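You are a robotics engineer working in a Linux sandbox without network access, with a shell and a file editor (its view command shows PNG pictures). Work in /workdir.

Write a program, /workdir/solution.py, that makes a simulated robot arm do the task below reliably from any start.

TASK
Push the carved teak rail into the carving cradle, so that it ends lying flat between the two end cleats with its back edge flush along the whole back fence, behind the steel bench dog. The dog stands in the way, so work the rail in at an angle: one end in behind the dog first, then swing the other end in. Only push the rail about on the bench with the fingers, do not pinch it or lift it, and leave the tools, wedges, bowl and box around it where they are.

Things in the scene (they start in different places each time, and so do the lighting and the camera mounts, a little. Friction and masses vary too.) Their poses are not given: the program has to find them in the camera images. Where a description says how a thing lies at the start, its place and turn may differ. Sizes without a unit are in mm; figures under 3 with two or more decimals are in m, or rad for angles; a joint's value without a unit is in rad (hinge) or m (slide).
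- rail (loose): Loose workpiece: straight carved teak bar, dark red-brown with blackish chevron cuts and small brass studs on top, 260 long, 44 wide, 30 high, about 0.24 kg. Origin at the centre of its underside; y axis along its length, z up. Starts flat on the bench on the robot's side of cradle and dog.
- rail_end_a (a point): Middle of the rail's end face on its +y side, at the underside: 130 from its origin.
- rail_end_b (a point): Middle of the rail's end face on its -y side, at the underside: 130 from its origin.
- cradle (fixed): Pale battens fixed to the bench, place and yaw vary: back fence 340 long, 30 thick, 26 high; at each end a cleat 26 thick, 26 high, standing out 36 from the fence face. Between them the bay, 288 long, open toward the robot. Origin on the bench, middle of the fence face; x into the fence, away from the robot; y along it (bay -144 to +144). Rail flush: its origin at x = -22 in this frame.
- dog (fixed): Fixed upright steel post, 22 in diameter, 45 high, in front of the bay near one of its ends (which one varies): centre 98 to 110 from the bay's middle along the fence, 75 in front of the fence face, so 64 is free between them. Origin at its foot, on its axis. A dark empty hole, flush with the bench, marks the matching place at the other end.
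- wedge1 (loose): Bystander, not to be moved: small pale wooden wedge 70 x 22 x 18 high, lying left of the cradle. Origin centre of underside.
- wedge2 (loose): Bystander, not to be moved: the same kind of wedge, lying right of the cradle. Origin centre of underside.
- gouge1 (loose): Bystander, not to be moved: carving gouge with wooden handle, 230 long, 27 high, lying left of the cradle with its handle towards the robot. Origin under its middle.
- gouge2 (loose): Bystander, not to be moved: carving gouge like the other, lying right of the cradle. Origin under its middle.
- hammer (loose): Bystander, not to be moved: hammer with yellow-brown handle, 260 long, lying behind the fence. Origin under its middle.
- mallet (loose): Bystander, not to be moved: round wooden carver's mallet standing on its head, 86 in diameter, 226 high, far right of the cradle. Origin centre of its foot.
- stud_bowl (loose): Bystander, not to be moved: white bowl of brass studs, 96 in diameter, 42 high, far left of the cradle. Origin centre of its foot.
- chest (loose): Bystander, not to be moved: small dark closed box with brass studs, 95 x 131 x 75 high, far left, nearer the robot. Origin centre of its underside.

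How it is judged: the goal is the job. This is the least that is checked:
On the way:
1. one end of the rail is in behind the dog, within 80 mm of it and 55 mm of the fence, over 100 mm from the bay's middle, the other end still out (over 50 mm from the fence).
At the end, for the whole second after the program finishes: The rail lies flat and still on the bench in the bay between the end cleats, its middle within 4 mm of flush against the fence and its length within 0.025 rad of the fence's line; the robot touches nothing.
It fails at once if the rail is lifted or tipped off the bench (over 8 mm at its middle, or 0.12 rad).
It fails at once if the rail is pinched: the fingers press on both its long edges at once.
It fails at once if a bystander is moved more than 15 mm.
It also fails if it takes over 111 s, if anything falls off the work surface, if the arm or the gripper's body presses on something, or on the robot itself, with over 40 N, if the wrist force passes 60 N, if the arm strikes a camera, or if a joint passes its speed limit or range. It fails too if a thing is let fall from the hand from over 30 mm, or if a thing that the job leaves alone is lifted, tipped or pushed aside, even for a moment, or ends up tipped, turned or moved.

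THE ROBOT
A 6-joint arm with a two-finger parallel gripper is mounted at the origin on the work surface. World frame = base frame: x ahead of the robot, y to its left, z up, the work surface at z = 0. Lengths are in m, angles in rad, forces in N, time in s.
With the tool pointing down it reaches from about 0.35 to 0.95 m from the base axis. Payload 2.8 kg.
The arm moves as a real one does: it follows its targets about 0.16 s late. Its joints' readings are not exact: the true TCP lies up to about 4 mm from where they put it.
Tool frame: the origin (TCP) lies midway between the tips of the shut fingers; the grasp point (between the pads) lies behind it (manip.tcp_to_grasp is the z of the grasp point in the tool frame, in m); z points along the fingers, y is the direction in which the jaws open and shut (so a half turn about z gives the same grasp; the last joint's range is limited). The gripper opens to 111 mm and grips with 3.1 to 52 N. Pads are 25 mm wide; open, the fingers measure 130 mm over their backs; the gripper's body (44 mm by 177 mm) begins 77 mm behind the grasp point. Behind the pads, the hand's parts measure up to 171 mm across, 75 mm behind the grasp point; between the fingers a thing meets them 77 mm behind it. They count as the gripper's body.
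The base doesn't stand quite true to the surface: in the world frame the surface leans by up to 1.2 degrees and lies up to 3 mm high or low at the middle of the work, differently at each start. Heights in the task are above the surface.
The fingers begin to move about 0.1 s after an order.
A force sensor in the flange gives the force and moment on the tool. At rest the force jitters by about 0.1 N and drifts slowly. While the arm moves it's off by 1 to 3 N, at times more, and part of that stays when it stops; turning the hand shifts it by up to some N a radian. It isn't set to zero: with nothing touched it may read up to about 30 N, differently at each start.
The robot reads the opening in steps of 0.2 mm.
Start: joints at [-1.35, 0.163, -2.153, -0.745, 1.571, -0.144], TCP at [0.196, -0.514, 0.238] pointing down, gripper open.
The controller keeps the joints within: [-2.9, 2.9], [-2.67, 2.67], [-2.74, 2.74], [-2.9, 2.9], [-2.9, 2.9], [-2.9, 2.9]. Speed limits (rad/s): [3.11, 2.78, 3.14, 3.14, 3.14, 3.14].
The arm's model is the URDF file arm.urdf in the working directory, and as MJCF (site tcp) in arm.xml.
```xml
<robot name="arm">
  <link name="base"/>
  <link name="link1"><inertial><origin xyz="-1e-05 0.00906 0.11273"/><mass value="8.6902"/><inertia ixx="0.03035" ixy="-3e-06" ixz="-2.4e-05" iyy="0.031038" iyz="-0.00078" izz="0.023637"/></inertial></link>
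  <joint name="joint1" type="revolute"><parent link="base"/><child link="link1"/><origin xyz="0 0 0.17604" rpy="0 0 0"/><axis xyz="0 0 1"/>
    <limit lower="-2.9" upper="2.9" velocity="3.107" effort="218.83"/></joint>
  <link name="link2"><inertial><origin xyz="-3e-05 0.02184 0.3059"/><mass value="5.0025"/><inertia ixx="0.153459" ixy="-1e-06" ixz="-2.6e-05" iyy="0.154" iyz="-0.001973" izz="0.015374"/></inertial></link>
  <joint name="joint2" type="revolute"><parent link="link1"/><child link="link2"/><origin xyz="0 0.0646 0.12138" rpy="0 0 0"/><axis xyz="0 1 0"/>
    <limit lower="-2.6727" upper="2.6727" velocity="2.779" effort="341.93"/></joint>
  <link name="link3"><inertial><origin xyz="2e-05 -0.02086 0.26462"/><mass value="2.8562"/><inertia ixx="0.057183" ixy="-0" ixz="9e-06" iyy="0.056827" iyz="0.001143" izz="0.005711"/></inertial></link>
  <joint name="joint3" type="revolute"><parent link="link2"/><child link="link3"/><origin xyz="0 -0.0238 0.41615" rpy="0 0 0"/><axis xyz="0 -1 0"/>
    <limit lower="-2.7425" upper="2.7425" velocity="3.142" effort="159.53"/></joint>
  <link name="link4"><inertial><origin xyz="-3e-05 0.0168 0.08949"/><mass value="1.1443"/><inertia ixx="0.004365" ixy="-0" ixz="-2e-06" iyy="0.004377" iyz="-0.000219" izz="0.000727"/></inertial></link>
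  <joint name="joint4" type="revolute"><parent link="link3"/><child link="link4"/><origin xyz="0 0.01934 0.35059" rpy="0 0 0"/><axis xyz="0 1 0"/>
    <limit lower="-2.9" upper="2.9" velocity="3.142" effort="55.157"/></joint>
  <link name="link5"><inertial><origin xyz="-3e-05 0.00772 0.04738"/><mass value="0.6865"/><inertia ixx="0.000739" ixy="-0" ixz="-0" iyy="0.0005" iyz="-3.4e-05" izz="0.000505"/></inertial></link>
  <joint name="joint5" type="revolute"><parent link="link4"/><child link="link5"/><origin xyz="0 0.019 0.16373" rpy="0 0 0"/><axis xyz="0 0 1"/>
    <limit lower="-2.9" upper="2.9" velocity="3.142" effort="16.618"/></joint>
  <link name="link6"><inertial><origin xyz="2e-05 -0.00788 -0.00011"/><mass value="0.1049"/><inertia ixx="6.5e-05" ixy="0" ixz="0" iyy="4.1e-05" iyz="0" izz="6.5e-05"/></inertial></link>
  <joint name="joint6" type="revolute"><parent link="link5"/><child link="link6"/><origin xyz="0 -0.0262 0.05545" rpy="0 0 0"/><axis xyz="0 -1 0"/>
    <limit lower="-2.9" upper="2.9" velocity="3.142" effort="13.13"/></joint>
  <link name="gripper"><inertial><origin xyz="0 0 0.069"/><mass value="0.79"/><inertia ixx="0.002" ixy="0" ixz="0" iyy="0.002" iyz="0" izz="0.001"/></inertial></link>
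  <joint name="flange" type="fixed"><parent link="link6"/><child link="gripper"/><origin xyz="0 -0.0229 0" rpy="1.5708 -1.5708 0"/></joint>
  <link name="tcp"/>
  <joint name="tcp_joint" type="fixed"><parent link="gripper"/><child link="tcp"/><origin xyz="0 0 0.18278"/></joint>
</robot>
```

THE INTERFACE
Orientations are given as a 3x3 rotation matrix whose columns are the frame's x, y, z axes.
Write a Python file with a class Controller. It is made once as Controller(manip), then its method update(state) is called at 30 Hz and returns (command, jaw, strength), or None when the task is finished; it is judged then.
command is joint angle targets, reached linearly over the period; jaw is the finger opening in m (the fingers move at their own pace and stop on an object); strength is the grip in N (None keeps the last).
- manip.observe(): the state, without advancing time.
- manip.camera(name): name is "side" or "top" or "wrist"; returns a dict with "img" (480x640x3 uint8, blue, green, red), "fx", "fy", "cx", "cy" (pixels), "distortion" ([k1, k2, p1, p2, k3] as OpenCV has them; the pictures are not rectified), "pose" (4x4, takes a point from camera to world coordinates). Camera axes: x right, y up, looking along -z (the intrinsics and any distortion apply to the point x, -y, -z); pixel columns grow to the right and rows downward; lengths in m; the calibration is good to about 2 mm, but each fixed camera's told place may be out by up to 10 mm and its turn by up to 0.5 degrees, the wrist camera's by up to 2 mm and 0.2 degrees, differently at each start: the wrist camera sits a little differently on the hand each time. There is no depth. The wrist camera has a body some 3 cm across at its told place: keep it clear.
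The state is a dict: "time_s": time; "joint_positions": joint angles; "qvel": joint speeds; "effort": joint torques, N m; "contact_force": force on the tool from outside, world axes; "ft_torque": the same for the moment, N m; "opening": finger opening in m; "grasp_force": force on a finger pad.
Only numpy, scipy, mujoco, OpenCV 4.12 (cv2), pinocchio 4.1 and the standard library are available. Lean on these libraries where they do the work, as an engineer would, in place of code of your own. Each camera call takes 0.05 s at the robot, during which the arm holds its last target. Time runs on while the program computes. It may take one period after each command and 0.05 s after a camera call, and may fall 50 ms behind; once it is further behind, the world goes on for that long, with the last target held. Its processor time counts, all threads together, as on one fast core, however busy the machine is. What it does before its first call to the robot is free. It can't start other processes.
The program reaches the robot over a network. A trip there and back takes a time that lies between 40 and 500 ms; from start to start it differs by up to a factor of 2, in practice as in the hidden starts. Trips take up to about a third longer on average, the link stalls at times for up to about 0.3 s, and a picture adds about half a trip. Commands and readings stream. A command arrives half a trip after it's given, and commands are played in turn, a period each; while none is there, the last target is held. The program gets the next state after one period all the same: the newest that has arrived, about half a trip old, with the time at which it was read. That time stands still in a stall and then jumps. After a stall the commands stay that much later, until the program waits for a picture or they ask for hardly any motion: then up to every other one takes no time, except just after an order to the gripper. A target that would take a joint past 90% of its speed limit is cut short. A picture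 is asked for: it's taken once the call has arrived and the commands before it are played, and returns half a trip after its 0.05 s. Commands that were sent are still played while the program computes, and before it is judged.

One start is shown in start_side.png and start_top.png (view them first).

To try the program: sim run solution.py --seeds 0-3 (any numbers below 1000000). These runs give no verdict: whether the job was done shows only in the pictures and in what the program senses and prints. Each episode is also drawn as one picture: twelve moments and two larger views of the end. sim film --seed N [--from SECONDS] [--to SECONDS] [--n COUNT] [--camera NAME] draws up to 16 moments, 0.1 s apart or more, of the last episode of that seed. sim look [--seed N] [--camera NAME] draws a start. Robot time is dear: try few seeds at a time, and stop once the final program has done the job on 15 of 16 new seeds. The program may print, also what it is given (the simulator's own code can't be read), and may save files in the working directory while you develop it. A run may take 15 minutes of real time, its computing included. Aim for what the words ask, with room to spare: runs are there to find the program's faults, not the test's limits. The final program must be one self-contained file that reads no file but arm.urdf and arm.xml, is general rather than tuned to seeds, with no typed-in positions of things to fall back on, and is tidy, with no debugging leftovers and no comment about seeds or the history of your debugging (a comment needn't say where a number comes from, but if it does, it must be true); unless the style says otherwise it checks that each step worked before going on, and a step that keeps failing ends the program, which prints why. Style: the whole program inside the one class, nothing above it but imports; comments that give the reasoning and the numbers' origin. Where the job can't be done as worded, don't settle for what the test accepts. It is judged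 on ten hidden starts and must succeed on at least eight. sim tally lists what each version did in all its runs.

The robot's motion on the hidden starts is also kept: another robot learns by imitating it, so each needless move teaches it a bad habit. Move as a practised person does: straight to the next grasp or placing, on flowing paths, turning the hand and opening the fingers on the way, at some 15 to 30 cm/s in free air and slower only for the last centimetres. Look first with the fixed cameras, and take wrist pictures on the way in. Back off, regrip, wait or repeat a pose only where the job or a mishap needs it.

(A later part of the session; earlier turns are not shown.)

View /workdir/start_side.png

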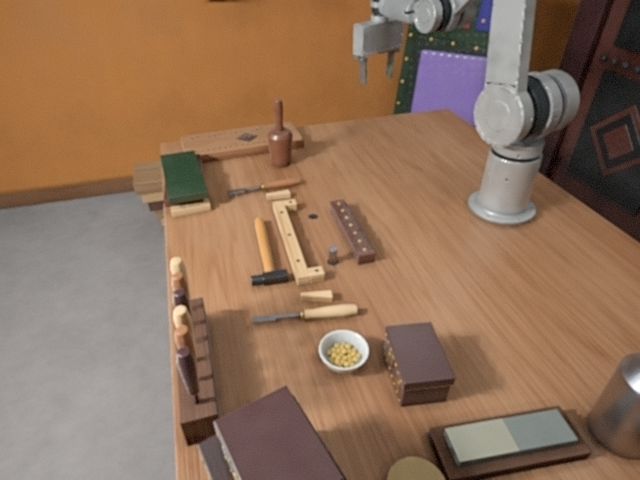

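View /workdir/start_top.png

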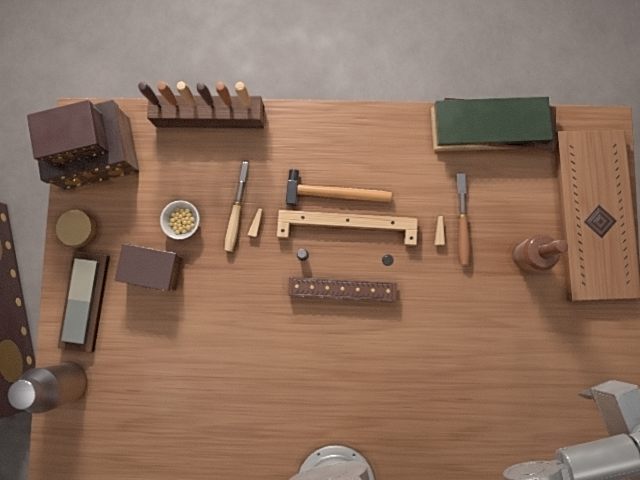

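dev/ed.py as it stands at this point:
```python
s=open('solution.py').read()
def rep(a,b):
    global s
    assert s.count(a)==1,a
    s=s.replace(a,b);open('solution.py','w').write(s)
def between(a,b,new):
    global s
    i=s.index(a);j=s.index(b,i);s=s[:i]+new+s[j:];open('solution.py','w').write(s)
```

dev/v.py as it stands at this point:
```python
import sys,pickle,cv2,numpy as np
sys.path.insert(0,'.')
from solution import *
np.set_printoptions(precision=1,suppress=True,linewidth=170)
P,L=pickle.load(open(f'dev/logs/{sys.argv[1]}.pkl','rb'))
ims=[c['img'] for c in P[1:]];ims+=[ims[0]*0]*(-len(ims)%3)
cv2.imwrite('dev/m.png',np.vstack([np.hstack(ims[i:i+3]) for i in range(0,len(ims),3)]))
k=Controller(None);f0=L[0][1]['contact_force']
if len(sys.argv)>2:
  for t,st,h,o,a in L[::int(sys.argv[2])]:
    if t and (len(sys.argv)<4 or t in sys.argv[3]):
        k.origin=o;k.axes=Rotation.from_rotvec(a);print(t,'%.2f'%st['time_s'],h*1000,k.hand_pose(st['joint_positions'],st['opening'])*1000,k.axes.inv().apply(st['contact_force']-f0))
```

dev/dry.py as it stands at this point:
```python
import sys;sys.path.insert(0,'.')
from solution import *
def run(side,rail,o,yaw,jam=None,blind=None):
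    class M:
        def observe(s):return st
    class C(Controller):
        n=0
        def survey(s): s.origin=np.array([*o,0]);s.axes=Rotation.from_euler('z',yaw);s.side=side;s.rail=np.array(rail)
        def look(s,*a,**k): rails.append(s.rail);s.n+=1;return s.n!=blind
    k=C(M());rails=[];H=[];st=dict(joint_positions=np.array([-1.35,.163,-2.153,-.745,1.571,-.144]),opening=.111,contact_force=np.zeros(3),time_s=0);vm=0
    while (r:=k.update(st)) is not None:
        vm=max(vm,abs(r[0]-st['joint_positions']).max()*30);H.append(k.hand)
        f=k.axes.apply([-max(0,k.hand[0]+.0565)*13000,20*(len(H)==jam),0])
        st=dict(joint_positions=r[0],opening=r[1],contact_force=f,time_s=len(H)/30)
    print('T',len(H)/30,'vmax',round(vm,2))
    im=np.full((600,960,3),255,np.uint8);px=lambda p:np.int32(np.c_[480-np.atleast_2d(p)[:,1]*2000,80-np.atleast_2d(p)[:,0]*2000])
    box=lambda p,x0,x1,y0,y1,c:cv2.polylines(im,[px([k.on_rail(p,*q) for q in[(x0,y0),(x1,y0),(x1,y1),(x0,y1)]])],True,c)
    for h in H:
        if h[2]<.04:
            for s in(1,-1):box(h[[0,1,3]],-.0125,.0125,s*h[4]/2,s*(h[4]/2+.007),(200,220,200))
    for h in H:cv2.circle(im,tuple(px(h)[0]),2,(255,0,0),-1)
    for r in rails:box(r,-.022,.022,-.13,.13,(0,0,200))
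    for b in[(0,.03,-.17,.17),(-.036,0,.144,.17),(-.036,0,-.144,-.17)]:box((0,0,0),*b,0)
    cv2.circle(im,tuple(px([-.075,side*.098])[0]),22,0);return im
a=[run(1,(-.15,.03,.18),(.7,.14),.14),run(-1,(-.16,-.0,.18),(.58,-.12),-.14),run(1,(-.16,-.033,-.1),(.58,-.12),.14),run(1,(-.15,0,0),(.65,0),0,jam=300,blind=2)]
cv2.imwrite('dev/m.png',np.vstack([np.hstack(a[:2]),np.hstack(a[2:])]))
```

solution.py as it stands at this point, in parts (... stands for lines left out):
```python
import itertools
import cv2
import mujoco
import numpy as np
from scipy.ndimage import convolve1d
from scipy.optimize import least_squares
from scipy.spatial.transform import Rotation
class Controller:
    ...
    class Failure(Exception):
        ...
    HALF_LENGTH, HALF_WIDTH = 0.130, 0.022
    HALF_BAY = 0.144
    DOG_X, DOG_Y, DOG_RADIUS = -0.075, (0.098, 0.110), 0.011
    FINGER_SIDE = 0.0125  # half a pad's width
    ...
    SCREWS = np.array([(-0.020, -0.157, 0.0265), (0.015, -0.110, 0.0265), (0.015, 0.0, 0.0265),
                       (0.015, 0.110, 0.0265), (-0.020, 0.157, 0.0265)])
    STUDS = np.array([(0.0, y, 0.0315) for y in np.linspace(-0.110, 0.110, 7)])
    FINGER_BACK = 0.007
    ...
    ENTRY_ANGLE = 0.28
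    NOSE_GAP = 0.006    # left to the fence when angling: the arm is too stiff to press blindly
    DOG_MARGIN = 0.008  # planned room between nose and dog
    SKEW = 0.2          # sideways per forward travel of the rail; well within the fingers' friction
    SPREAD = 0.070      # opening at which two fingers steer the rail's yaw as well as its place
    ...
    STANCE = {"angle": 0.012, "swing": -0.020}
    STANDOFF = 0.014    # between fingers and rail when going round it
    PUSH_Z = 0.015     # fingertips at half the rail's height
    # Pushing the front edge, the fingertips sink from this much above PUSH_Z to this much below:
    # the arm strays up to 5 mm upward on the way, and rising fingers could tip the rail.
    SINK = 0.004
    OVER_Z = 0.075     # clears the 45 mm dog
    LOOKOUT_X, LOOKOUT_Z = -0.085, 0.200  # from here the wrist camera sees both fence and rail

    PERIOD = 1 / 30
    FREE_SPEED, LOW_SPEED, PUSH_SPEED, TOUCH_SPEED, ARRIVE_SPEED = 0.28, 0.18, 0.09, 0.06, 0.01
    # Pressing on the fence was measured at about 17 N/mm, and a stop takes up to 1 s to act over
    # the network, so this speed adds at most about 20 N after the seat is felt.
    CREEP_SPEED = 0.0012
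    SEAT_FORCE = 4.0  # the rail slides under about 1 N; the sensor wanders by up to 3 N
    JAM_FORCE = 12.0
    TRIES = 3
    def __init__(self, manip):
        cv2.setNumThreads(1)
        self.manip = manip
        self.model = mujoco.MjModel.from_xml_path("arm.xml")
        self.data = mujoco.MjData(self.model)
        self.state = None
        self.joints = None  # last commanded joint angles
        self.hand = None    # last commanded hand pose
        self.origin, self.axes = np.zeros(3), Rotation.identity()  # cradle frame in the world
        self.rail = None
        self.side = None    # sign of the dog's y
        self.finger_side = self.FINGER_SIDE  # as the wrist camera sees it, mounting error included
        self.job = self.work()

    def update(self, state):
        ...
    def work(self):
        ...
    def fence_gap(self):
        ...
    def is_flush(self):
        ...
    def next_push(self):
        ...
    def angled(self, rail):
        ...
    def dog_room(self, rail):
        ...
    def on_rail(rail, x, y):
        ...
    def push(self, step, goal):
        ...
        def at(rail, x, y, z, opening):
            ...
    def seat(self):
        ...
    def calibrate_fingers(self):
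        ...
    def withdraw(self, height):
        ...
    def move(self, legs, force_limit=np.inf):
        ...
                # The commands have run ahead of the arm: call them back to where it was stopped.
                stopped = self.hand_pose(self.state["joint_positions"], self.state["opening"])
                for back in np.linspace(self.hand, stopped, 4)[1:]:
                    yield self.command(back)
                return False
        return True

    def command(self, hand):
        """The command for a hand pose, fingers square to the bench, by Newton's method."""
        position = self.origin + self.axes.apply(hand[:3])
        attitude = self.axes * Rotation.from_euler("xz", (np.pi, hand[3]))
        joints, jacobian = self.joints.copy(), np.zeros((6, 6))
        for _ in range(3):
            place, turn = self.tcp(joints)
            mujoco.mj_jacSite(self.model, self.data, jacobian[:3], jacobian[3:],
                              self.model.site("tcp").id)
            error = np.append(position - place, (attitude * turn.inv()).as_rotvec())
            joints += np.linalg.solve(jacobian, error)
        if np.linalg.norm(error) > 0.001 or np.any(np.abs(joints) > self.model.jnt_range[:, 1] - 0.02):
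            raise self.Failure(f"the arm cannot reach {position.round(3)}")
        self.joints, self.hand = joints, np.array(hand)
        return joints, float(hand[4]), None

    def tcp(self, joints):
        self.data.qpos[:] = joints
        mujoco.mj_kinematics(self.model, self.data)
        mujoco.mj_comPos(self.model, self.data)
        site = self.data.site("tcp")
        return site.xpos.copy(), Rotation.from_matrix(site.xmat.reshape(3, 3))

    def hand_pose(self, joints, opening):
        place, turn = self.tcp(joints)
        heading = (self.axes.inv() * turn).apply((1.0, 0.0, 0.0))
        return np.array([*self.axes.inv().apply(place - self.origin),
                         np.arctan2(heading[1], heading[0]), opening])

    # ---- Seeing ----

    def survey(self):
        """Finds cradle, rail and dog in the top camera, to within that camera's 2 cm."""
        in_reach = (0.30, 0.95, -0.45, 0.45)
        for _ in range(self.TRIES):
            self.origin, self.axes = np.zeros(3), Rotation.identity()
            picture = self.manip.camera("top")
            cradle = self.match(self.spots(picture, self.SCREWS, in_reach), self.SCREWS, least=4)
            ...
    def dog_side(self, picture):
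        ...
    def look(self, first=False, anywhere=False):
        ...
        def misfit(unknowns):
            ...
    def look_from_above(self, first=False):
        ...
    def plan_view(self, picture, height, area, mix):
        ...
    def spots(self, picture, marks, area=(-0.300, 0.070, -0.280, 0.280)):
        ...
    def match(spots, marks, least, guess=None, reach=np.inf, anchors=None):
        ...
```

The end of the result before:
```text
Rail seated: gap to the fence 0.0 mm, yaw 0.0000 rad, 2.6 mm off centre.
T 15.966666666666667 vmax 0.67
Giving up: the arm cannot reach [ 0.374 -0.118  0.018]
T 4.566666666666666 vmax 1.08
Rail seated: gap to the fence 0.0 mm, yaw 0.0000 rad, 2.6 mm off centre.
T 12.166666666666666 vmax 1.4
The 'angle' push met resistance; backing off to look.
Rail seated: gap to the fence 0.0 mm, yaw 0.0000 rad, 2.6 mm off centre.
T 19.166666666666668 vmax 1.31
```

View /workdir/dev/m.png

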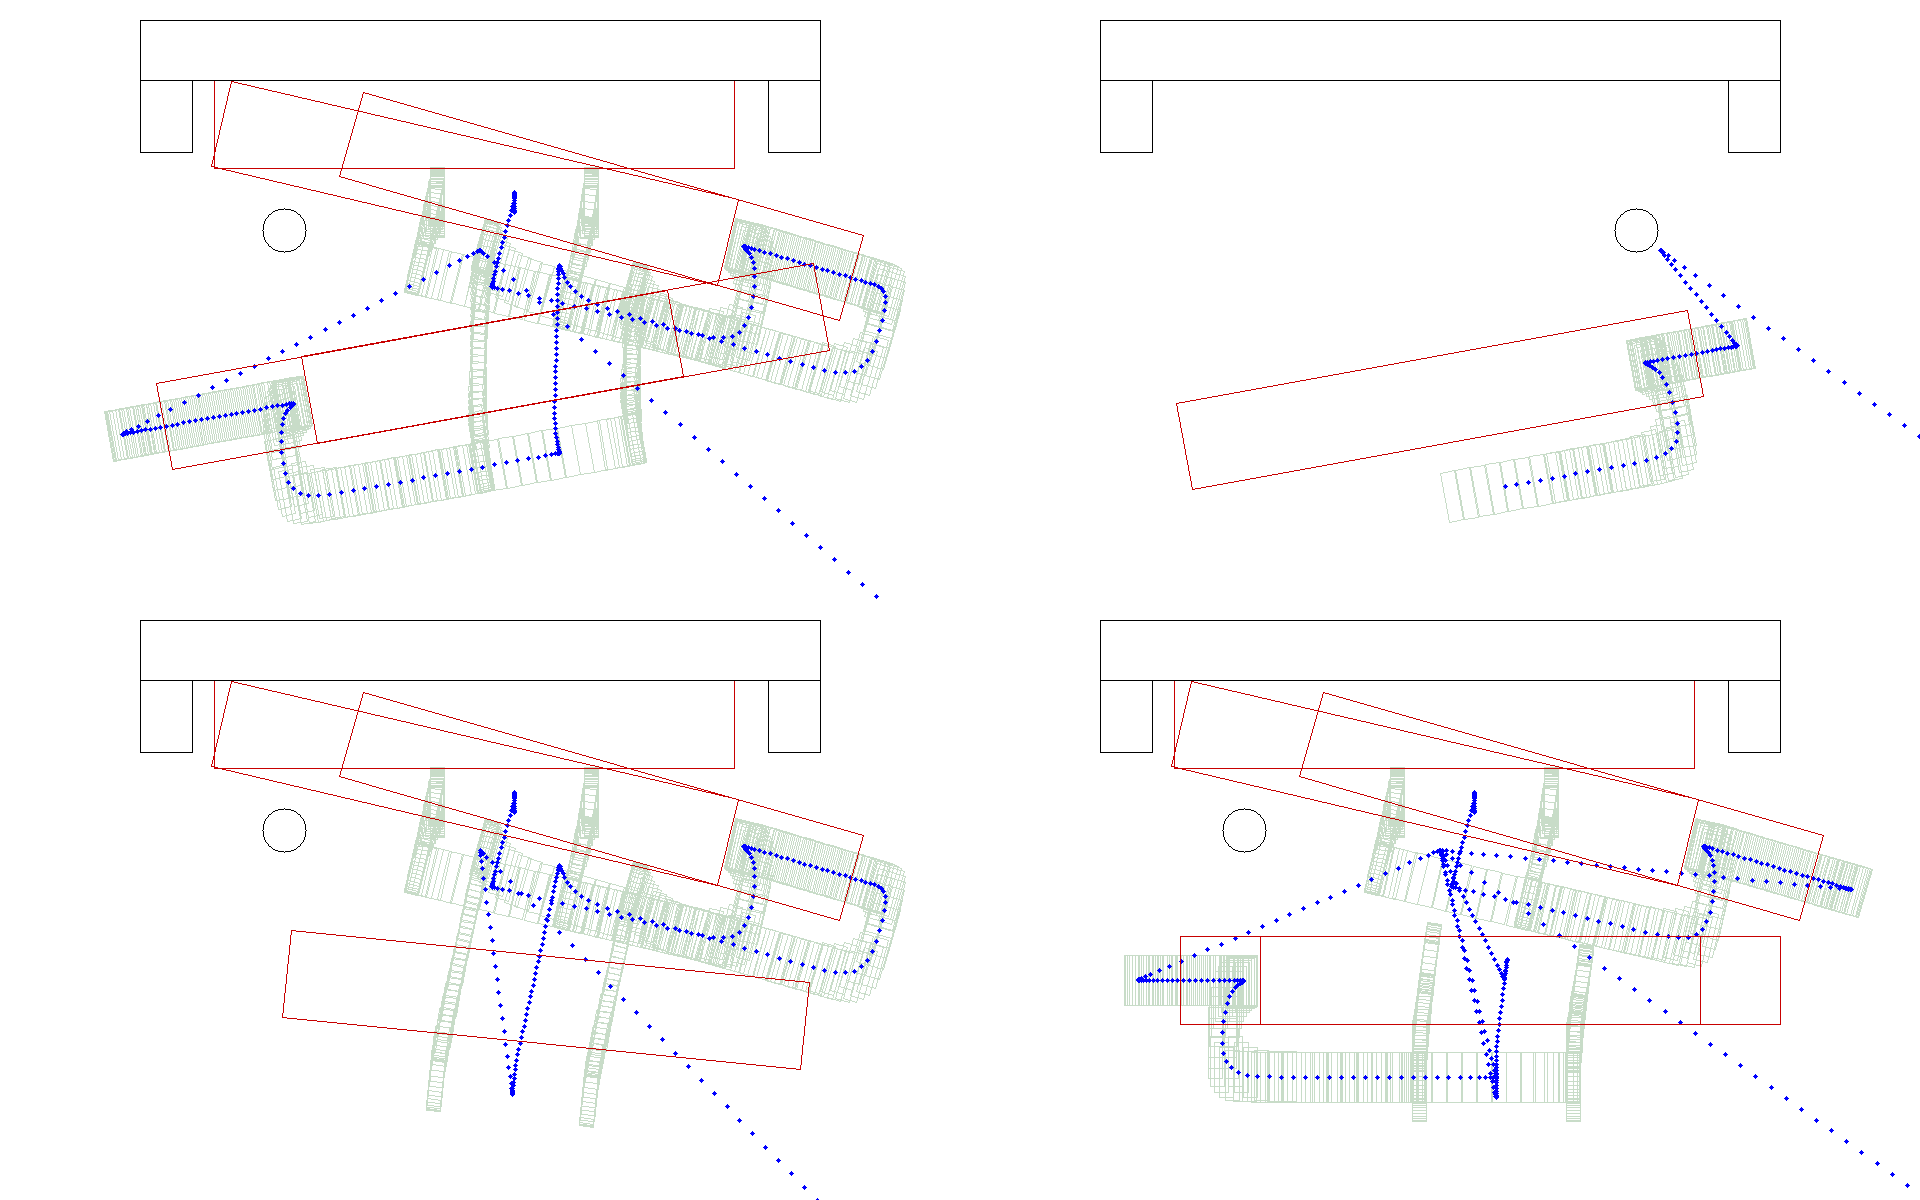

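```bash
cd /workdir; python - <<'E'
from solution import *
k=Controller(None);k.joints=np.array([-0.04,0.35,-2.17,-0.95,1.57,0.08])
for z in np.linspace(.17,.019,20):k.command(np.array([.56,0.05,z,0,0]))
for y in np.linspace(.05,0,20):k.command(np.array([.56,y,z,0,0]))
try:
  for i,x in enumerate(np.arange(.56,.3,-.005)):
    q=k.command(np.array([x,0,z,0,0]))[0]
    if x<.43:print(round(x,3),q.round(2))
except k.Failure as e:print(e)
E
cat solution.py dev/wrap.txt > dev/dbg.py; sim run dev/dbg.py --seeds 129;  sim run dev/dbg.py --seeds 3-4
```

```text
0.43 [-0.19  0.8  -2.62 -1.84  1.57 -0.19]
0.425 [-0.19  0.8  -2.63 -1.86  1.57 -0.19]
0.42 [-0.19  0.81 -2.65 -1.88  1.57 -0.19]
0.415 [-0.19  0.82 -2.66 -1.91  1.57 -0.19]
0.41 [-0.19  0.83 -2.67 -1.93  1.57 -0.19]
0.405 [-0.2   0.84 -2.69 -1.95  1.57 -0.2 ]
0.4 [-0.2   0.85 -2.7  -1.98  1.57 -0.2 ]
0.395 [-0.2   0.86 -2.72 -2.01  1.57 -0.2 ]
the arm cannot reach [0.39  0.    0.019]
seed 129: ran (6.78 s)
  peaks (forces smoothed over 0.04 s; joint_speed as a share of its limit): {'wrist_N': 1.57, 'joint_speed': 0.31}
  printed:
    2.5  True [(5, 5), (7, 7)] rail [-146.6  -19.8 -118.4] err [ 0.5 -0.2 -0.9] frame [ 6.6 -1.8  1.6] [  4.3 -21.6  -6.6]
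    Giving up: the arm cannot reach [0.4 0.  0. ]
    dev/logs/12906.pkl side 1 t1 0.28 [573.9 -55.3   1.6]
seed 129 drawn, picture: /workdir/pics/film_8_129.png
1 run
seed 3: ran (19.5 s)
  peaks (forces smoothed over 0.04 s; joint_speed as a share of its limit): {'wrist_N': 16.63, 'joint_speed': 0.31}
  printed:
    2.6  True [(5, 5), (6, 6)] rail [-154.5   -4.2   82. ] err [ 0.3 -0.6 -3.4] frame [ 0.7  5.2 -0.3] [  8.6 -26.8   1.4]
    6.6 clear True [(6, 6), (5, 5)] rail [-150.7  -36.9   84.1] err [1.  1.2 2.1] frame [-0.  -0.   0.4] [-0.3  0.2 -0. ]
    9.0 angle True [(5, 5), (5, 5)] rail [ -61.8  -57.4 -277.2] err [1.3 3.5 2.8] frame [ 0.   0.  -0.5] [-0.1 -0.1  0. ]
    13.4 slide True [(5, 5), (5, 5)] rail [ -51.5    3.9 -232.7] err [-0.1  1.2 -5. ] frame [-0.  -0.   0.1] [-0.3  0.1  0. ]
    seat True crept 1.8 side 12.7
    17.5 out True [(5, 5), (6, 6)] rail [-21.8   1.1  -1.4] err [ 0.2 -2.8 -1.4] frame [-0.3  0.7 -0.2] [-0.6 -0.2  0.2]
    Rail seated: gap to the fence -0.2 mm, yaw -0.0014 rad, 1.1 mm off centre.
    dev/logs/12906.pkl side 1 t1 0.41 [ 630.5 -118.5   -0.6]
seed 4: ran (19.59 s)
  peaks (forces smoothed over 0.04 s; joint_speed as a share of its limit): {'wrist_N': 17.29, 'joint_speed': 0.29}
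  printed:
    2.6  True [(3, 3), (6, 6)] rail [-155.2   -3.9  174.7] err [-1.3 -0.1  1.1] frame [ 9.3 -3.3  1.9] [-6.5  0.5  9. ]
    6.3 clear True [(6, 6), (5, 5)] rail [-163.6   36.5  167.2] err [-1.4  1.  -7.5] frame [0.  0.  0.9] [-0.   0.6  0. ]
    8.8 angle True [(5, 5), (5, 5)] rail [-63.   60.2 281.2] err [ 0.1 -0.6  1.2] frame [-0.  -0.  -0.6] [-0.  -0.1 -0. ]
    13.2 slide True [(5, 5), (5, 5)] rail [-50.8  -1.  231.2] err [0.9 1.5 0.8] frame [-0.  -0.  -0.1] [-0.1 -0.  -0. ]
    seat True crept 2.2 side 12.6
    17.6 out True [(5, 5), (7, 7)] rail [-21.8   0.1  -0.3] err [ 0.2  1.1 -0.3] frame [ 0.7  0.8 -0.1] [-0.4 -0.2  0. ]
    Rail seated: gap to the fence -0.2 mm, yaw -0.0003 rad, 0.1 mm off centre.
    dev/logs/12906.pkl side -1 t1 0.40 [649.6 -36.9   2. ]
seed 3 drawn, picture: /workdir/pics/film_10_3.png
seed 4 drawn, picture: /workdir/pics/film_10_4.png
2 run
```

```bash
cd /workdir; sed -i "s/s.pics\[0\]\['fx'\]\*1e4%1e5/s.pics[0]['pose'][0,3]*1e8%1e5/" dev/wrap.txt
cat > dev/e3.py <<'E'
from ed import *
between("    def command(","    def tcp(",'''    def command(self, hand):
        """The command for a hand pose. The fingers stand square to the bench, except so near the
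        base that the elbow would fold to its limit: there the wrist leans outward instead."""
        joints = self.solve(hand, 0.0)
        fold = abs(joints[2]) - self.ELBOW_EASY
        if fold > 0:
            joints = self.solve(hand, self.LEAN_PER_FOLD * fold)
        if np.any(np.abs(joints) > self.model.jnt_range[:, 1] - 0.02):
            raise self.Failure(f"the hand pose {np.round(hand, 3)} is beyond a joint's range")
        self.joints, self.hand = joints, np.array(hand)
        return joints, float(hand[4]), None

    def solve(self, hand, lean):
        """Inverse kinematics by Newton's method, starting from the last command."""
        upright = self.axes * Rotation.from_euler("xz", (np.pi, hand[3]))
        attitude = upright * Rotation.from_euler("y", -lean)
        position = (self.origin + self.axes.apply(hand[:3])
                    + upright.apply(self.LEAN_PIVOT) - attitude.apply(self.LEAN_PIVOT))
        joints, jacobian = self.joints.copy(), np.zeros((6, 6))
        for _ in range(20):
            place, turn = self.tcp(joints)
            error = np.append(position - place, (attitude * turn.inv()).as_rotvec())
            if np.linalg.norm(error) < 1e-6:
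                return joints
            mujoco.mj_jacSite(self.model, self.data, jacobian[:3], jacobian[3:],
                              self.model.site("tcp").id)
            joints += np.linalg.solve(jacobian, error)
        raise self.Failure(f"the arm cannot reach {position.round(3)}")

''')
between("    def hand_pose(","    # ---- Seeing",'''    def hand_pose(self, joints, opening):
        """The hand pose that these joint angles stand for, with any lean taken out."""
        place, turn = self.tcp(joints)
        jaws = (self.axes.inv() * turn).apply((0.0, 1.0, 0.0))
        yaw = np.arctan2(jaws[0], -jaws[1])
        pivot = self.axes.inv().apply(place + turn.apply(self.LEAN_PIVOT) - self.origin)
        upright = Rotation.from_euler("xz", (np.pi, yaw))
        return np.array([*(pivot - upright.apply(self.LEAN_PIVOT)), yaw, opening])

''')
rep('''    PERIOD = 1 / 30
''','''    # Leaning at this rate holds the elbow near 2.66 rad, inside its limit of 2.74. The hand leans
    # about the line, given in the tool frame, where the fingers meet the rail's top edge.
    ELBOW_EASY, LEAN_PER_FOLD = 2.64, 1.9
    LEAN_PIVOT = (FINGER_SIDE, 0.0, -0.015)

    PERIOD = 1 / 30
''')
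E
python dev/e3.py
sed -i 's/vm=0$/vm=0;qm=0/; s/H.append(k.hand)$/H.append(k.hand);qm=max(qm,abs(r[0][2]));assert abs(k.hand_pose(r[0],r[1])-k.hand).max()<1e-5/; s/round(vm,2))/round(vm,2),"q3",round(qm,3))/' dev/dry.py
cat >> dev/dry.py <<'E'
for sd,ry,y,yaw in itertools.product((1,-1),(.18,-.18),(-.1,0,.1),(.14,-.14)): run(sd,(-.166,0,ry),(.56,y),yaw)
E
python dev/dry.py | grep -v seated
python - <<'E'
import pickle
from solution import *
P,L=pickle.load(open('dev/logs/12906.pkl','rb'));k=Controller(None)
k.origin=L[-1][3];k.axes=Rotation.from_rotvec(L[-1][4])
for c in P[1:]:
    eye=k.axes.inv().apply(c['pose'][:3,3]-k.origin);o=[]
    for m,a in((k.SCREWS,dict(guess=np.zeros(3),reach=.005)),(k.STUDS,{})):
        r=k.match(k.spots(c,m),m,2,**a)
        if r is None:o.append(None);continue
        sc=np.linalg.norm(r[2][-1]-r[2][0])/np.linalg.norm(m[r[1][-1]]-m[r[1][0]]);o.append((len(r[1]),round(1000*float(eye[2]-(eye[2]-m[0,2])/sc),2)))
    print((eye*1000).round(),o)
E
```

```text
T 15.966666666666667 vmax 0.67 q3 2.444
T 14.2 vmax 1.08 q3 2.645
T 12.166666666666666 vmax 1.4 q3 2.643
The 'angle' push met resistance; backing off to look.
T 19.166666666666668 vmax 1.31 q3 2.596
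T 14.733333333333333 vmax 1.64 q3 2.658
T 14.8 vmax 1.74 q3 2.642
T 15.033333333333333 vmax 1.62 q3 2.643
T 15.1 vmax 1.71 q3 2.644
T 15.366666666666667 vmax 1.77 q3 2.643
T 15.433333333333334 vmax 1.83 q3 2.648
T 14.733333333333333 vmax 1.78 q3 2.643
T 14.8 vmax 1.56 q3 2.646
T 15.033333333333333 vmax 1.71 q3 2.643
T 15.1 vmax 1.19 q3 2.653
T 15.366666666666667 vmax 1.36 q3 2.649
T 15.433333333333334 vmax 1.83 q3 2.658
T 14.266666666666667 vmax 1.68 q3 2.659
T 14.266666666666667 vmax 1.22 q3 2.648
T 14.533333333333333 vmax 1.15 q3 2.652
T 14.566666666666666 vmax 1.56 q3 2.643
T 14.833333333333334 vmax 1.32 q3 2.645
T 14.866666666666667 vmax 1.78 q3 2.643
T 14.3 vmax 1.68 q3 2.647
T 14.3 vmax 1.7 q3 2.643
T 14.566666666666666 vmax 1.53 q3 2.643
T 14.6 vmax 1.74 q3 2.644
T 14.866666666666667 vmax 1.74 q3 2.642
Giving up: the arm cannot reach [0.321 0.035 0.015]
T 4.766666666666667 vmax 2.09 q3 2.64
[ -39. -133.  361.] [(3, 26.28), (6, 31.61)]
[-141.    5.  183.] [None, (5, 32.6)]
[-27.  42. 175.] [None, (5, 31.56)]
[-40.  10. 181.] [None, (5, 31.58)]
[  1.   2. 235.] [(3, 26.76), (7, 31.22)]
```

```bash
cd /workdir; cat > dev/e4.py <<'E'
from ed import *
between("    def command(","    def tcp(",'''    def command(self, hand):
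        """The command for a hand pose, by Newton's method from the last one.

        The fingers stand square to the bench, except so near the base that the elbow would fold
        to its limit: there the wrist leans outward just enough.
        """
        upright = self.axes * Rotation.from_euler("xz", (np.pi, hand[3]))
        pivot = self.origin + self.axes.apply(hand[:3]) + upright.apply(self.LEAN_PIVOT)
        joints, jacobian = self.joints.copy(), np.zeros((6, 6))
        for _ in range(20):
            self.lean = max(0.0, self.lean + self.LEAN_PER_FOLD * (abs(joints[2]) - self.MOST_FOLD))
            attitude = upright * Rotation.from_euler("y", -self.lean)
            place, turn = self.tcp(joints)
            error = np.append(pivot - attitude.apply(self.LEAN_PIVOT) - place,
                              (attitude * turn.inv()).as_rotvec())
            if np.linalg.norm(error) < 1e-5:
                break
            mujoco.mj_jacSite(self.model, self.data, jacobian[:3], jacobian[3:],
                              self.model.site("tcp").id)
            joints += np.linalg.solve(jacobian, error)
        if np.linalg.norm(error) > 1e-3 or np.any(np.abs(joints) > self.model.jnt_range[:, 1] - 0.02):
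            raise self.Failure(f"the arm cannot reach {pivot.round(3)}")
        self.joints, self.hand = joints, np.array(hand)
        return joints, float(hand[4]), None

''')
between("    # Leaning at this rate","    LEAN_PIVOT =",'''    # The elbow is kept 0.07 inside its limit; by the arm's model, leaning the hand unfolds it at
    # about half the rate. The hand leans about the line (in the tool frame) where the fingers meet
    # the rail's top edge, so that leaning does not move the rail.
    MOST_FOLD, LEAN_PER_FOLD = 2.67, 1.8
''')
rep("        self.origin, self.axes = np.zeros(3), Rotation.identity()  # cradle","        self.lean = 0.0     # last commanded lean of the hand\n        self.origin, self.axes = np.zeros(3), Rotation.identity()  # cradle")
rep("0.0315","0.031")
E
python dev/e4.py; python dev/dry.py | grep -v seated | sort -k4 | tail -5;  cat solution.py dev/wrap.txt > dev/dbg.py; sim run dev/dbg.py --seeds 129 | tee dev/o.txt; python dev/v.py $(grep -o 'logs/[0-9]*' dev/o.txt | cut -d/ -f2) 4
```

```text
T 15.1 vmax 1.92 q3 2.67
T 14.8 vmax 2.07 q3 2.67
T 15.433333333333334 vmax 2.09 q3 2.67
T 15.433333333333334 vmax 2.13 q3 2.67
The 'angle' push met resistance; backing off to look.
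seed 129: ran (16.57 s)
  peaks (forces smoothed over 0.04 s; joint_speed as a share of its limit): {'wrist_N': 6.31, 'joint_speed': 0.32}
  printed:
    2.5  True [(5, 5), (7, 7)] rail [-146.6  -19.8 -118.4] err [ 0.5 -0.2 -0.9] frame [ 6.6 -1.8  1.6] [  4.2 -18.4  -6.6]
    6.1 clear True [(7, 7), (5, 5)] rail [-148.6  -37.5 -107.5] err [ 0.4  2.2 10.9] frame [ 0.   0.  -0.3] [ 0.1 -0.2  0. ]
    8.2 angle True [(5, 5), (5, 5)] rail [ -64.   -58.7 -281.3] err [-0.9  2.2 -1.3] frame [ 0.   0.  -0.3] [ 0.  -0.1  0. ]
    12.4 slide True [(5, 5), (5, 5)] rail [ -51.4    4.2 -235.5] err [1.  1.8 0.7] frame [-0. -0.  0.] [-0.  0.  0.]
    seat True crept 0.0 side 11.3
    14.8 out True [(5, 5), (6, 6)] rail [-21.8   2.6  -0.4] err [ 0.2 -1.4 -0.4] frame [-0.2  0.6  0.1] [-0.1 -0.  -0.1]
    Rail seated: gap to the fence -0.2 mm, yaw -0.0004 rad, 2.6 mm off centre.
    dev/logs/34574.pkl side 1 t1 0.28 [573.6 -54.7   1.1]
seed 129 drawn, picture: /workdir/pics/film_11_129.png
1 run
clear 2.98 [-88.6   4.9 196.9   3.7   0. ] [-89.2   1.2 200.3   4.5   0.5] [ 1.2  2.1 -0.1]
clear 3.12 [-94.1  21.9 180.4 -12.9   0. ] [-88.3   1.3 200.3   5.1   0.5] [1.2 1.7 0.1]
clear 3.25 [-102.3   47.5  155.4  -37.9    0. ] [-83.9   1.1 203.8   5.2   0.5] [1.8 1.9 1.5]
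clear 3.38 [-110.7   73.6  130.   -63.3    0. ] [-86.6   6.7 197.4  -1.4   0.5] [1.6 0.9 0.7]
clear 3.52 [-119.    99.6  104.7  -88.7    0. ] [-91.5  24.4 180.9 -19.7   0.5] [2.  1.5 1. ]
clear 3.66 [-126.1  121.8   79.5 -110.4    0. ] [-99.7  51.  154.4 -43.7   0.5] [ 1.3  2.4 -0.5]
clear 3.79 [-128.7  129.8   55.1 -118.2    0. ] [-107.9   77.4  128.4  -68.2    0.5] [ 0.5 -0.3  0.5]
clear 3.92 [-128.8  129.9   31.7 -118.4    0. ] [-116.   103.1  102.7  -91.9    0.5] [ 2.5  1.9 -0.5]
clear 4.06 [-129.2  126.7   17.3 -118.4    0. ] [-122.4  122.3   77.2 -106.5    0.5] [1.2 1.3 0.2]
clear 4.19 [-130.1  119.3   15.  -118.4    0. ] [-125.9  129.4   52.1 -112.5    0.5] [ 2.1  3.  -0.1]
clear 4.33 [-131.3  109.2   15.  -118.4    0. ] [-131.7  129.8   27.9 -114.5    0.5] [ 1.   1.3 -0.7]
clear 4.46 [-132.3  100.2   15.  -118.4    0. ] [-134.6  128.7   14.4 -110.9    0.5] [ 1.2  2.1 -0.7]
clear 4.59 [-132.9   97.5   15.  -118.4    0. ] [-130.9  120.5   15.1 -111.7    0.5] [0.9 2.  0.1]
clear 4.72 [-135.   100.9   15.  -118.4    0. ] [-127.6  108.8   17.7 -115.7    0.5] [ 0.9  1.7 -0.2]
clear 4.86 [-143.9  107.2   15.  -118.4    0. ] [-129.9  100.4   17.  -119.1    0.5] [1.5 1.9 0.7]
clear 4.99 [-163.4  111.8   15.  -118.4    0.3] [-132.2   98.4   15.8 -119.9    0.5] [2.  2.3 0.7]
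clear 5.12 [-178.4  105.2   15.3 -118.4    5.3] [-135.7   99.5   15.8 -124.2    0.5] [ 1.7  1.  -0.1]
clear 5.26 [-183.1   83.9   15.9 -118.4   16.3] [-147.1  105.7   16.4 -122.7    0.5] [ 2.   1.4 -0.4]
clear 5.39 [-185.9   60.1   16.6 -118.4   28.3] [-167.5  108.4   12.5 -120.9    1.4] [1.  1.8 1.2]
clear 5.53 [-188.8   36.3   17.3 -118.4   40.4] [-181.2  100.9   10.2 -111.4    8.4] [ 0.3  2.8 -0.6]
clear 5.66 [-191.6   12.5   18.  -118.4   52.5] [-182.6   81.    15.5 -111.4   19.4] [1.4 2.3 1. ]
clear 5.79 [-194.3   -9.8   18.6 -118.4   63.8] [-185.6   58.2   16.2 -113.1   31.4] [2.4 1.7 1.2]
clear 5.92 [-195.6  -21.    19.  -118.4   69.5] [-188.8   34.5   16.4 -113.4   43.7] [ 0.5  1.6 -0.1]
angle 6.06 [-195.7  -22.    19.3 -118.4   70. ] [-191.5   10.9   17.3 -113.8   55.7] [ 1.7  1.9 -1. ]
angle 6.54 [-194.   -22.    19.2 -117.1   70. ] [-195.8  -21.1   19.  -117.2   70.1] [ 0.8  1.8 -0.4]
angle 6.67 [-187.6  -22.    19.1 -112.7   70. ] [-195.8  -21.4   19.2 -117.4   70.1] [ 1.2  1.8 -0.5]
angle 6.81 [-178.4  -22.7   18.6 -116.6   70. ] [-195.8  -21.7   19.2 -117.5   70.1] [ 1.3  2.3 -0.5]
angle 6.93 [-167.1  -24.8   17.7 -136.4   70. ] [-192.   -23.    21.6 -116.    70.1] [ 1.6  2.7 -0.4]
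angle 7.07 [-155.4  -27.1   16.6 -159.7   70. ] [-184.8  -24.2   22.4 -115.3   70.1] [1.1 2.  0.4]
angle 7.20 [-143.7  -29.5   15.5 -182.9   70. ] [-175.1  -25.1   21.9 -119.4   70.1] [0.1 1.9 0.1]
angle 7.33 [-132.   -31.8   14.4 -206.2   70. ] [-170.4  -24.4   15.9 -137.2   70.1] [-0.6  2.   0.8]
angle 7.47 [-120.2  -34.1   13.3 -229.5   70. ] [-157.3  -27.9   15.  -163.5   70.1] [2.  1.8 0.9]
angle 7.61 [-108.5  -36.5   12.3 -252.8   70. ] [-142.8  -32.6   15.  -192.3   70.1] [ 1.8  1.5 -0.2]
angle 7.74 [ -98.4  -38.5   11.3 -272.6   70. ] [-130.5  -35.9   15.  -217.    70.1] [ 0.7  1.6 -0.2]
angle 7.87 [ -93.9  -39.5   11.  -279.7   70. ] [-119.6  -38.2   14.  -238.8   70.1] [1.2 2.3 0.9]
angle 8.01 [ -93.   -39.7   11.  -280.    70. ] [-107.3  -40.2   12.7 -262.1   70.1] [0.7 1.2 0.1]
angle 8.13 [ -92.9  -39.8   11.  -280.    70. ] [ -98.6  -40.4   11.8 -274.7   70.1] [1.3 1.8 0.3]
slide 8.62 [ -94.2  -40.2   11.6 -280.1   70. ] [ -93.1  -39.7   11.2 -280.    70.1] [ 0.5  1.5 -0.3]
slide 8.76 [-101.3  -43.1   13.2 -280.6   69.8] [ -93.   -39.7   11.3 -280.    70.1] [ 0.3  1.5 -0.5]
slide 8.88 [-110.7  -53.7   14.7 -281.2   65.9] [ -93.   -39.7   11.3 -280.    70.1] [ 0.7  1.5 -0.3]
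slide 9.03 [-117.8  -74.6   15.  -281.3   56. ] [ -93.6  -39.5   11.5 -278.4   70.1] [ 1.   1.2 -0.7]
slide 9.16 [-124.5  -97.7   15.  -281.3   44.9] [-101.6  -42.5   13.2 -273.4   68.9] [1.3 2.3 0.9]
slide 9.29 [-131.2 -120.7   15.  -281.3   33.7] [-110.8  -56.9   14.5 -275.7   63.1] [1.6 3.  0.3]
slide 9.42 [-137.8 -143.8   15.  -281.3   22.6] [-117.5  -77.2   15.2 -278.7   53.5] [0.7 0.4 0.1]
slide 9.56 [-144.4 -166.8   15.  -281.3   11.5] [-124.5 -101.6   15.6 -279.8   41.8] [1.9 1.2 0.3]
slide 9.68 [-145.  -186.5   15.  -281.3    2.7] [-131.3 -122.9   15.8 -280.1   31.4] [0.6 1.7 0.2]
slide 9.82 [-129.  -197.    15.  -281.3    0.1] [-139.6 -145.    16.  -280.2   20.4] [-0.1  2.6  0.3]
slide 9.96 [-110.5 -200.6   15.  -281.3    0. ] [-146.3 -168.2   15.1 -281.4    8.6] [1.2 1.3 0.1]
slide 10.09 [-103.7 -196.    15.  -281.1    0. ] [-142.1 -186.4   14.6 -284.1    1.7] [ 0.6 -0.2 -0.1]
slide 10.22 [-101. -187.   15. -278.    0.] [-127.  -198.5   15.3 -284.4    0.5] [ 2.1  0.6 -0.1]
slide 10.35 [ -97.8 -176.    15.  -270.     0. ] [-114.  -202.8   15.8 -288.5    0.5] [1.9 0.9 0.5]
slide 10.49 [ -94.3 -164.5   15.  -261.     0. ] [-105.9 -195.7   15.3 -284.6    0.5] [ 0.9  1.3 -0.5]
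slide 10.62 [ -90.9 -153.    15.  -252.     0. ] [-101.1 -185.5   15.1 -277.5    0.5] [ 0.7 -0.3  0.9]
slide 10.75 [ -87.6 -141.6   15.  -243.2    0. ] [ -96.5 -175.1   15.  -268.9    0.5] [1.3 0.1 0.2]
slide 10.88 [ -85.2 -133.6   15.  -237.3    0. ] [ -92.3 -163.6   14.6 -259.6    0.5] [0.6 1.  0.3]
slide 11.03 [ -85.2 -131.9   15.  -236.2    0. ] [ -89.5 -150.7   14.6 -249.9    0.5] [1.4 0.4 0.5]
slide 11.15 [ -89.1 -135.    15.  -236.2    0. ] [ -86.8 -140.3   14.6 -241.9    0.5] [0.6 1.4 1.2]
slide 11.28 [-101.4 -137.2   15.  -236.2    0. ] [ -85.2 -133.6   14.6 -236.6    0.5] [0.9 1.3 0.2]
slide 11.42 [-121.3 -133.5   15.  -236.2    0.8] [ -85.8 -132.1   14.7 -235.4    0.5] [1.4 0.9 0.1]
slide 11.55 [-129.4 -119.5   15.4 -236.2    7.7] [ -90.1 -131.9   15.2 -230.4    0.5] [2.5 1.5 0.3]
slide 11.68 [-125.   -97.1   16.1 -236.2   19.9] [-103.5 -134.2   16.9 -232.2    0.5] [1.4 2.3 0.7]
slide 11.82 [-119.4  -73.8   16.9 -236.2   32.8] [-119.7 -130.    19.6 -234.9    2.4] [ 1.7  1.7 -0.5]
slide 11.96 [-113.8  -50.4   17.6 -236.2   45.6] [-126.1 -117.8   19.1 -243.    11. ] [-0.1  0.5 -0.3]
slide 12.08 [-108.2  -27.3   18.3 -236.2   58.3] [-123.3  -96.6   18.2 -241.1   22.6] [0.6 1.  0.7]
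slide 12.22 [-104.1  -10.2   18.9 -236.2   67.7] [-118.1  -71.5   17.8 -239.6   36. ] [ 1.6  1.4 -0.8]
slide 12.36 [-103.1   -6.    19.  -236.2   70. ] [-113.4  -47.8   17.6 -239.3   49. ] [2.1 1.2 0.1]
swing 12.83 [-102.7   -6.    19.  -236.2   70. ] [-104.1   -6.6   18.8 -236.7   70.1] [ 1.2  0.7 -0.4]
swing 12.97 [ -98.7   -6.4   19.  -236.    70. ] [-103.6   -6.5   18.9 -237.2   70.1] [ 1.3  1.  -0.1]
swing 13.11 [ -90.9   -7.4   18.7 -227.5   70. ] [-103.3   -6.3   18.9 -236.9   70.1] [ 1.6  1.3 -0.3]
swing 13.24 [ -81.    -9.7   16.9 -174.6   70. ] [-102.    -6.3   18.7 -236.5   70.1] [0.8 1.1 0.2]
swing 13.38 [-69.9 -12.8  14.  -89.5  70. ] [ -96.9   -6.7   18.7 -235.3   70.1] [0.9 1.6 0.2]
swing 13.51 [-60.8 -15.3  11.7 -20.1  70. ] [ -88.5   -8.    18.5 -213.6   70.1] [0.7 1.7 0.2]
swing 13.64 [-57.3 -16.   11.   -0.3  70. ] [ -77.5  -10.7   18.4 -153.4   70.1] [-0.1  1.8  0.2]
swing 13.78 [-56.6 -16.   11.    0.   70. ] [-65.5 -13.7  18.6 -77.3  70.1] [0.3 2.  0.6]
swing 13.91 [-56.5 -16.   11.    0.   70. ] [-57.8 -15.6  16.9 -24.9  70.1] [-0.1  1.5  0.8]
out 14.04 [-56.9 -16.   11.    0.   70. ] [-56.2 -16.1  14.5  -6.1  70.1] [-2.2  2.2  3.4]
out 14.17 [-60.8 -16.   11.4   0.   70. ] [-56.  -16.1  12.6  -1.7  70.1] [0.9 1.4 1.1]
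out 14.31 [-65.6 -16.   19.8   0.   70. ] [-56.2 -16.1  11.6  -0.5  70.1] [1.4 1.7 0.3]
out 14.44 [-66.5 -16.   41.    0.   70. ] [-56.3 -16.1  11.3   0.6  70.1] [1.1 1.8 0.1]
out 14.57 [-66.5 -16.   63.3   0.   70. ] [-61.7 -14.7   9.7   2.6  70.1] [1.2 1.6 0.2]
out 14.70 [-66.5 -16.   74.1   0.   70. ] [-66.3 -13.5  18.4   4.3  70.1] [1.2 2.6 0.3]
out 14.84 [-66.3 -16.6  74.9   0.1  70. ] [-65.5 -14.   42.    5.4  70.1] [1.  2.6 0.4]
```

```bash
cd /workdir; f=$(sim film --seed 129 --from 6.7 --to 8.3 --n 16 --camera wrist | grep -o '/work.*png'); cp $f dev/m.png; sim run dev/dbg.py --seeds 5-9 | grep -v drawn
```

View /workdir/dev/m.png

```text
seed 5: ran (19.67 s)
  peaks (forces smoothed over 0.04 s; joint_speed as a share of its limit): {'wrist_N': 18.41, 'joint_speed': 0.21}
  printed:
    3.1  True [(6, 5), (7, 6)] rail [-160.1   -4.1  143.6] err [-1.   0.9 -2.1] frame [ 5.6 -2.4  0.1] [11.1 -5.1  9.8]
    7.1 clear True [(7, 6), (5, 5)] rail [-157.1  -37.5  144.8] err [-1.9  0.2  1.2] frame [-0. -0.  0.] [-0. -0. -0.]
    9.5 angle True [(5, 5), (5, 5)] rail [ -60.7  -59.1 -278.1] err [2.4 1.8 1.9] frame [ 0.   0.  -0.5] [ 0.  -0.1  0. ]
    13.9 slide True [(5, 5), (5, 5)] rail [ -50.7    2.8 -222.5] err [-0.1 -0.  -0.6] frame [-0. -0.  0.] [-0.  0. -0.]
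    seat True crept 1.4 side 14.2
    17.7 out True [(5, 5), (6, 6)] rail [-21.8   2.5   0.4] err [ 0.2 -0.3  0.4] frame [-0.7  0.7 -0.1] [-0.  -0.  -0.3]
    Rail seated: gap to the fence -0.2 mm, yaw 0.0004 rad, 2.5 mm off centre.
    dev/logs/72333.pkl side 1 t1 0.40 [673.4  34.6  -0.4]
seed 6: ran (19.18 s)
  peaks (forces smoothed over 0.04 s; joint_speed as a share of its limit): {'wrist_N': 16.65, 'joint_speed': 0.26}
  printed:
    2.9  True [(5, 5), (6, 6)] rail [-147.8  -29.2  117.2] err [-0.  -0.1 -0.8] frame [3.2 1.3 4.5] [-2.   9.4 -3. ]
    6.5 clear True [(6, 6), (5, 5)] rail [-147.3  -40.   123.5] err [-1.   1.1  6.3] frame [-0.  -0.  -0.1] [ 0.1 -0.1 -0. ]
    8.8 angle True [(5, 5), (5, 5)] rail [ -62.   -57.5 -274.2] err [1.1 3.4 5.8] frame [-0.  -0.  -0.5] [ 0.1 -0.1  0. ]
    13.2 slide True [(5, 5), (5, 5)] rail [ -51.3    2.4 -228.8] err [ 0.  -0.2 -1. ] frame [0.  0.  0.3] [ 0.  0. -0.]
    seat True crept 1.6 side 12.5
    17.1 out True [(5, 5), (6, 6)] rail [-21.9   2.6   0.1] err [0.1 0.2 0.1] frame [-0.4  0.5 -0.1] [ 0.1 -0.  -0.3]
    Rail seated: gap to the fence -0.1 mm, yaw 0.0001 rad, 2.6 mm off centre.
    dev/logs/44076.pkl side 1 t1 0.38 [638.7 -10.9   4.1]
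seed 7: ran (18.95 s)
  peaks (forces smoothed over 0.04 s; joint_speed as a share of its limit): {'wrist_N': 13.23, 'joint_speed': 0.34}
  printed:
    2.7  True [(3, 3), (5, 5)] rail [-159.1  -14.8    3. ] err [-0.1  0.8 -0.9] frame [ 1.2 -0.   3.3] [ 7.7 -8.5  1.9]
    6.5 clear True [(5, 5), (5, 5)] rail [-159.7   38.8   -4.9] err [-0.4  1.6 -8. ] frame [-0.  -0.   0.4] [ 0.1  0.3 -0. ]
    8.8 angle True [(5, 5), (5, 5)] rail [-63.6  59.9 281.5] err [-0.5 -0.9  1.5] frame [-0.  -0.   0.4] [ 0.1  0.1 -0. ]
    13.1 slide True [(5, 5), (5, 5)] rail [-51.9  -0.8 239.4] err [0.2 1.7 6.1] frame [ 0.   0.  -0.1] [0.1 0.  0. ]
    seat True crept 2.0 side 11.9
    17.2 out True [(5, 5), (7, 7)] rail [-21.9  -1.5   0.5] err [ 0.1 -0.6  0.5] frame [0.7 1.2 0.1] [ 0.4 -0.1  0.3]
    Rail seated: gap to the fence -0.1 mm, yaw 0.0005 rad, -1.5 mm off centre.
    dev/logs/6326.pkl side -1 t1 0.29 [640.4  60.8   4.1]
seed 8: ran (19.01 s)
  peaks (forces smoothed over 0.04 s; joint_speed as a share of its limit): {'wrist_N': 17.64, 'joint_speed': 0.3}
  printed:
    2.8  True [(3, 3), (5, 5)] rail [-159.7  -18.8  112.2] err [-0.4  0.2 -0.9] frame [-0.1  3.3  0.2] [-6.   1.3  4.4]
    6.6 clear True [(5, 5), (5, 5)] rail [-167.    36.4  102.7] err [-1.2  1.5 -9.5] frame [0.  0.  1.1] [-0.1  0.7  0. ]
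    9.0 angle True [(5, 5), (5, 5)] rail [-63.7  59.6 277.4] err [-0.6 -1.3 -2.6] frame [-0.  -0.  -0.2] [-0.1 -0.1 -0. ]
    13.4 slide True [(5, 5), (5, 5)] rail [-51.1  -0.7 226.7] err [ 0.9  1.8 -6.1] frame [0.  0.  0.1] [-0.1 -0.  -0. ]
    seat True crept 1.5 side 11.7
    17.1 out True [(5, 5), (7, 7)] rail [-21.7   0.9  -1.2] err [ 0.3  1.6 -1.2] frame [-0.1  0.9  0.1] [-0.3 -0.1 -0.2]
    Rail seated: gap to the fence -0.3 mm, yaw -0.0012 rad, 0.9 mm off centre.
    dev/logs/81943.pkl side -1 t1 0.35 [635.5  59.6   1.3]
seed 9: ran (17.1 s)
  peaks (forces smoothed over 0.04 s; joint_speed as a share of its limit): {'wrist_N': 14.26, 'joint_speed': 0.33}
  printed:
    2.1  True [(3, 3), (5, 5)] rail [-158.8   24.2  -36.9] err [-1.7  2.  -0.3] frame [-8.4 -7.4  1.2] [ -4.9 -15.8   6.2]
    5.5 clear True [(5, 5), (5, 5)] rail [-157.8   37.8  -47.2] err [  0.4  -0.4 -10.4] frame [-0.   0.   3.9] [-0.4  2.5  0. ]
    7.7 angle True [(5, 5), (5, 5)] rail [-62.4  57.9 278.3] err [ 0.7 -2.9 -1.7] frame [ 0.  -0.  -1.6] [-0.1 -0.3 -0. ]
    11.9 slide True [(5, 5), (5, 5)] rail [-51.   -2.3 227.7] err [ 0.6  0.3 -2.2] frame [ 0.  -0.  -0.1] [-0.1 -0.   0. ]
    seat True crept 1.4 side 12.6
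    15.4 out True [(5, 5), (7, 7)] rail [-21.7  -1.2  -1.8] err [ 0.3  1.1 -1.8] frame [-0.1  0.5 -0.7] [-1.3  0.1 -0.3]
    Rail seated: gap to the fence -0.3 mm, yaw -0.0018 rad, -1.2 mm off centre.
    dev/logs/99213.pkl side -1 t1 0.27 [ 596.  -125.2    2.7]
5 run
```

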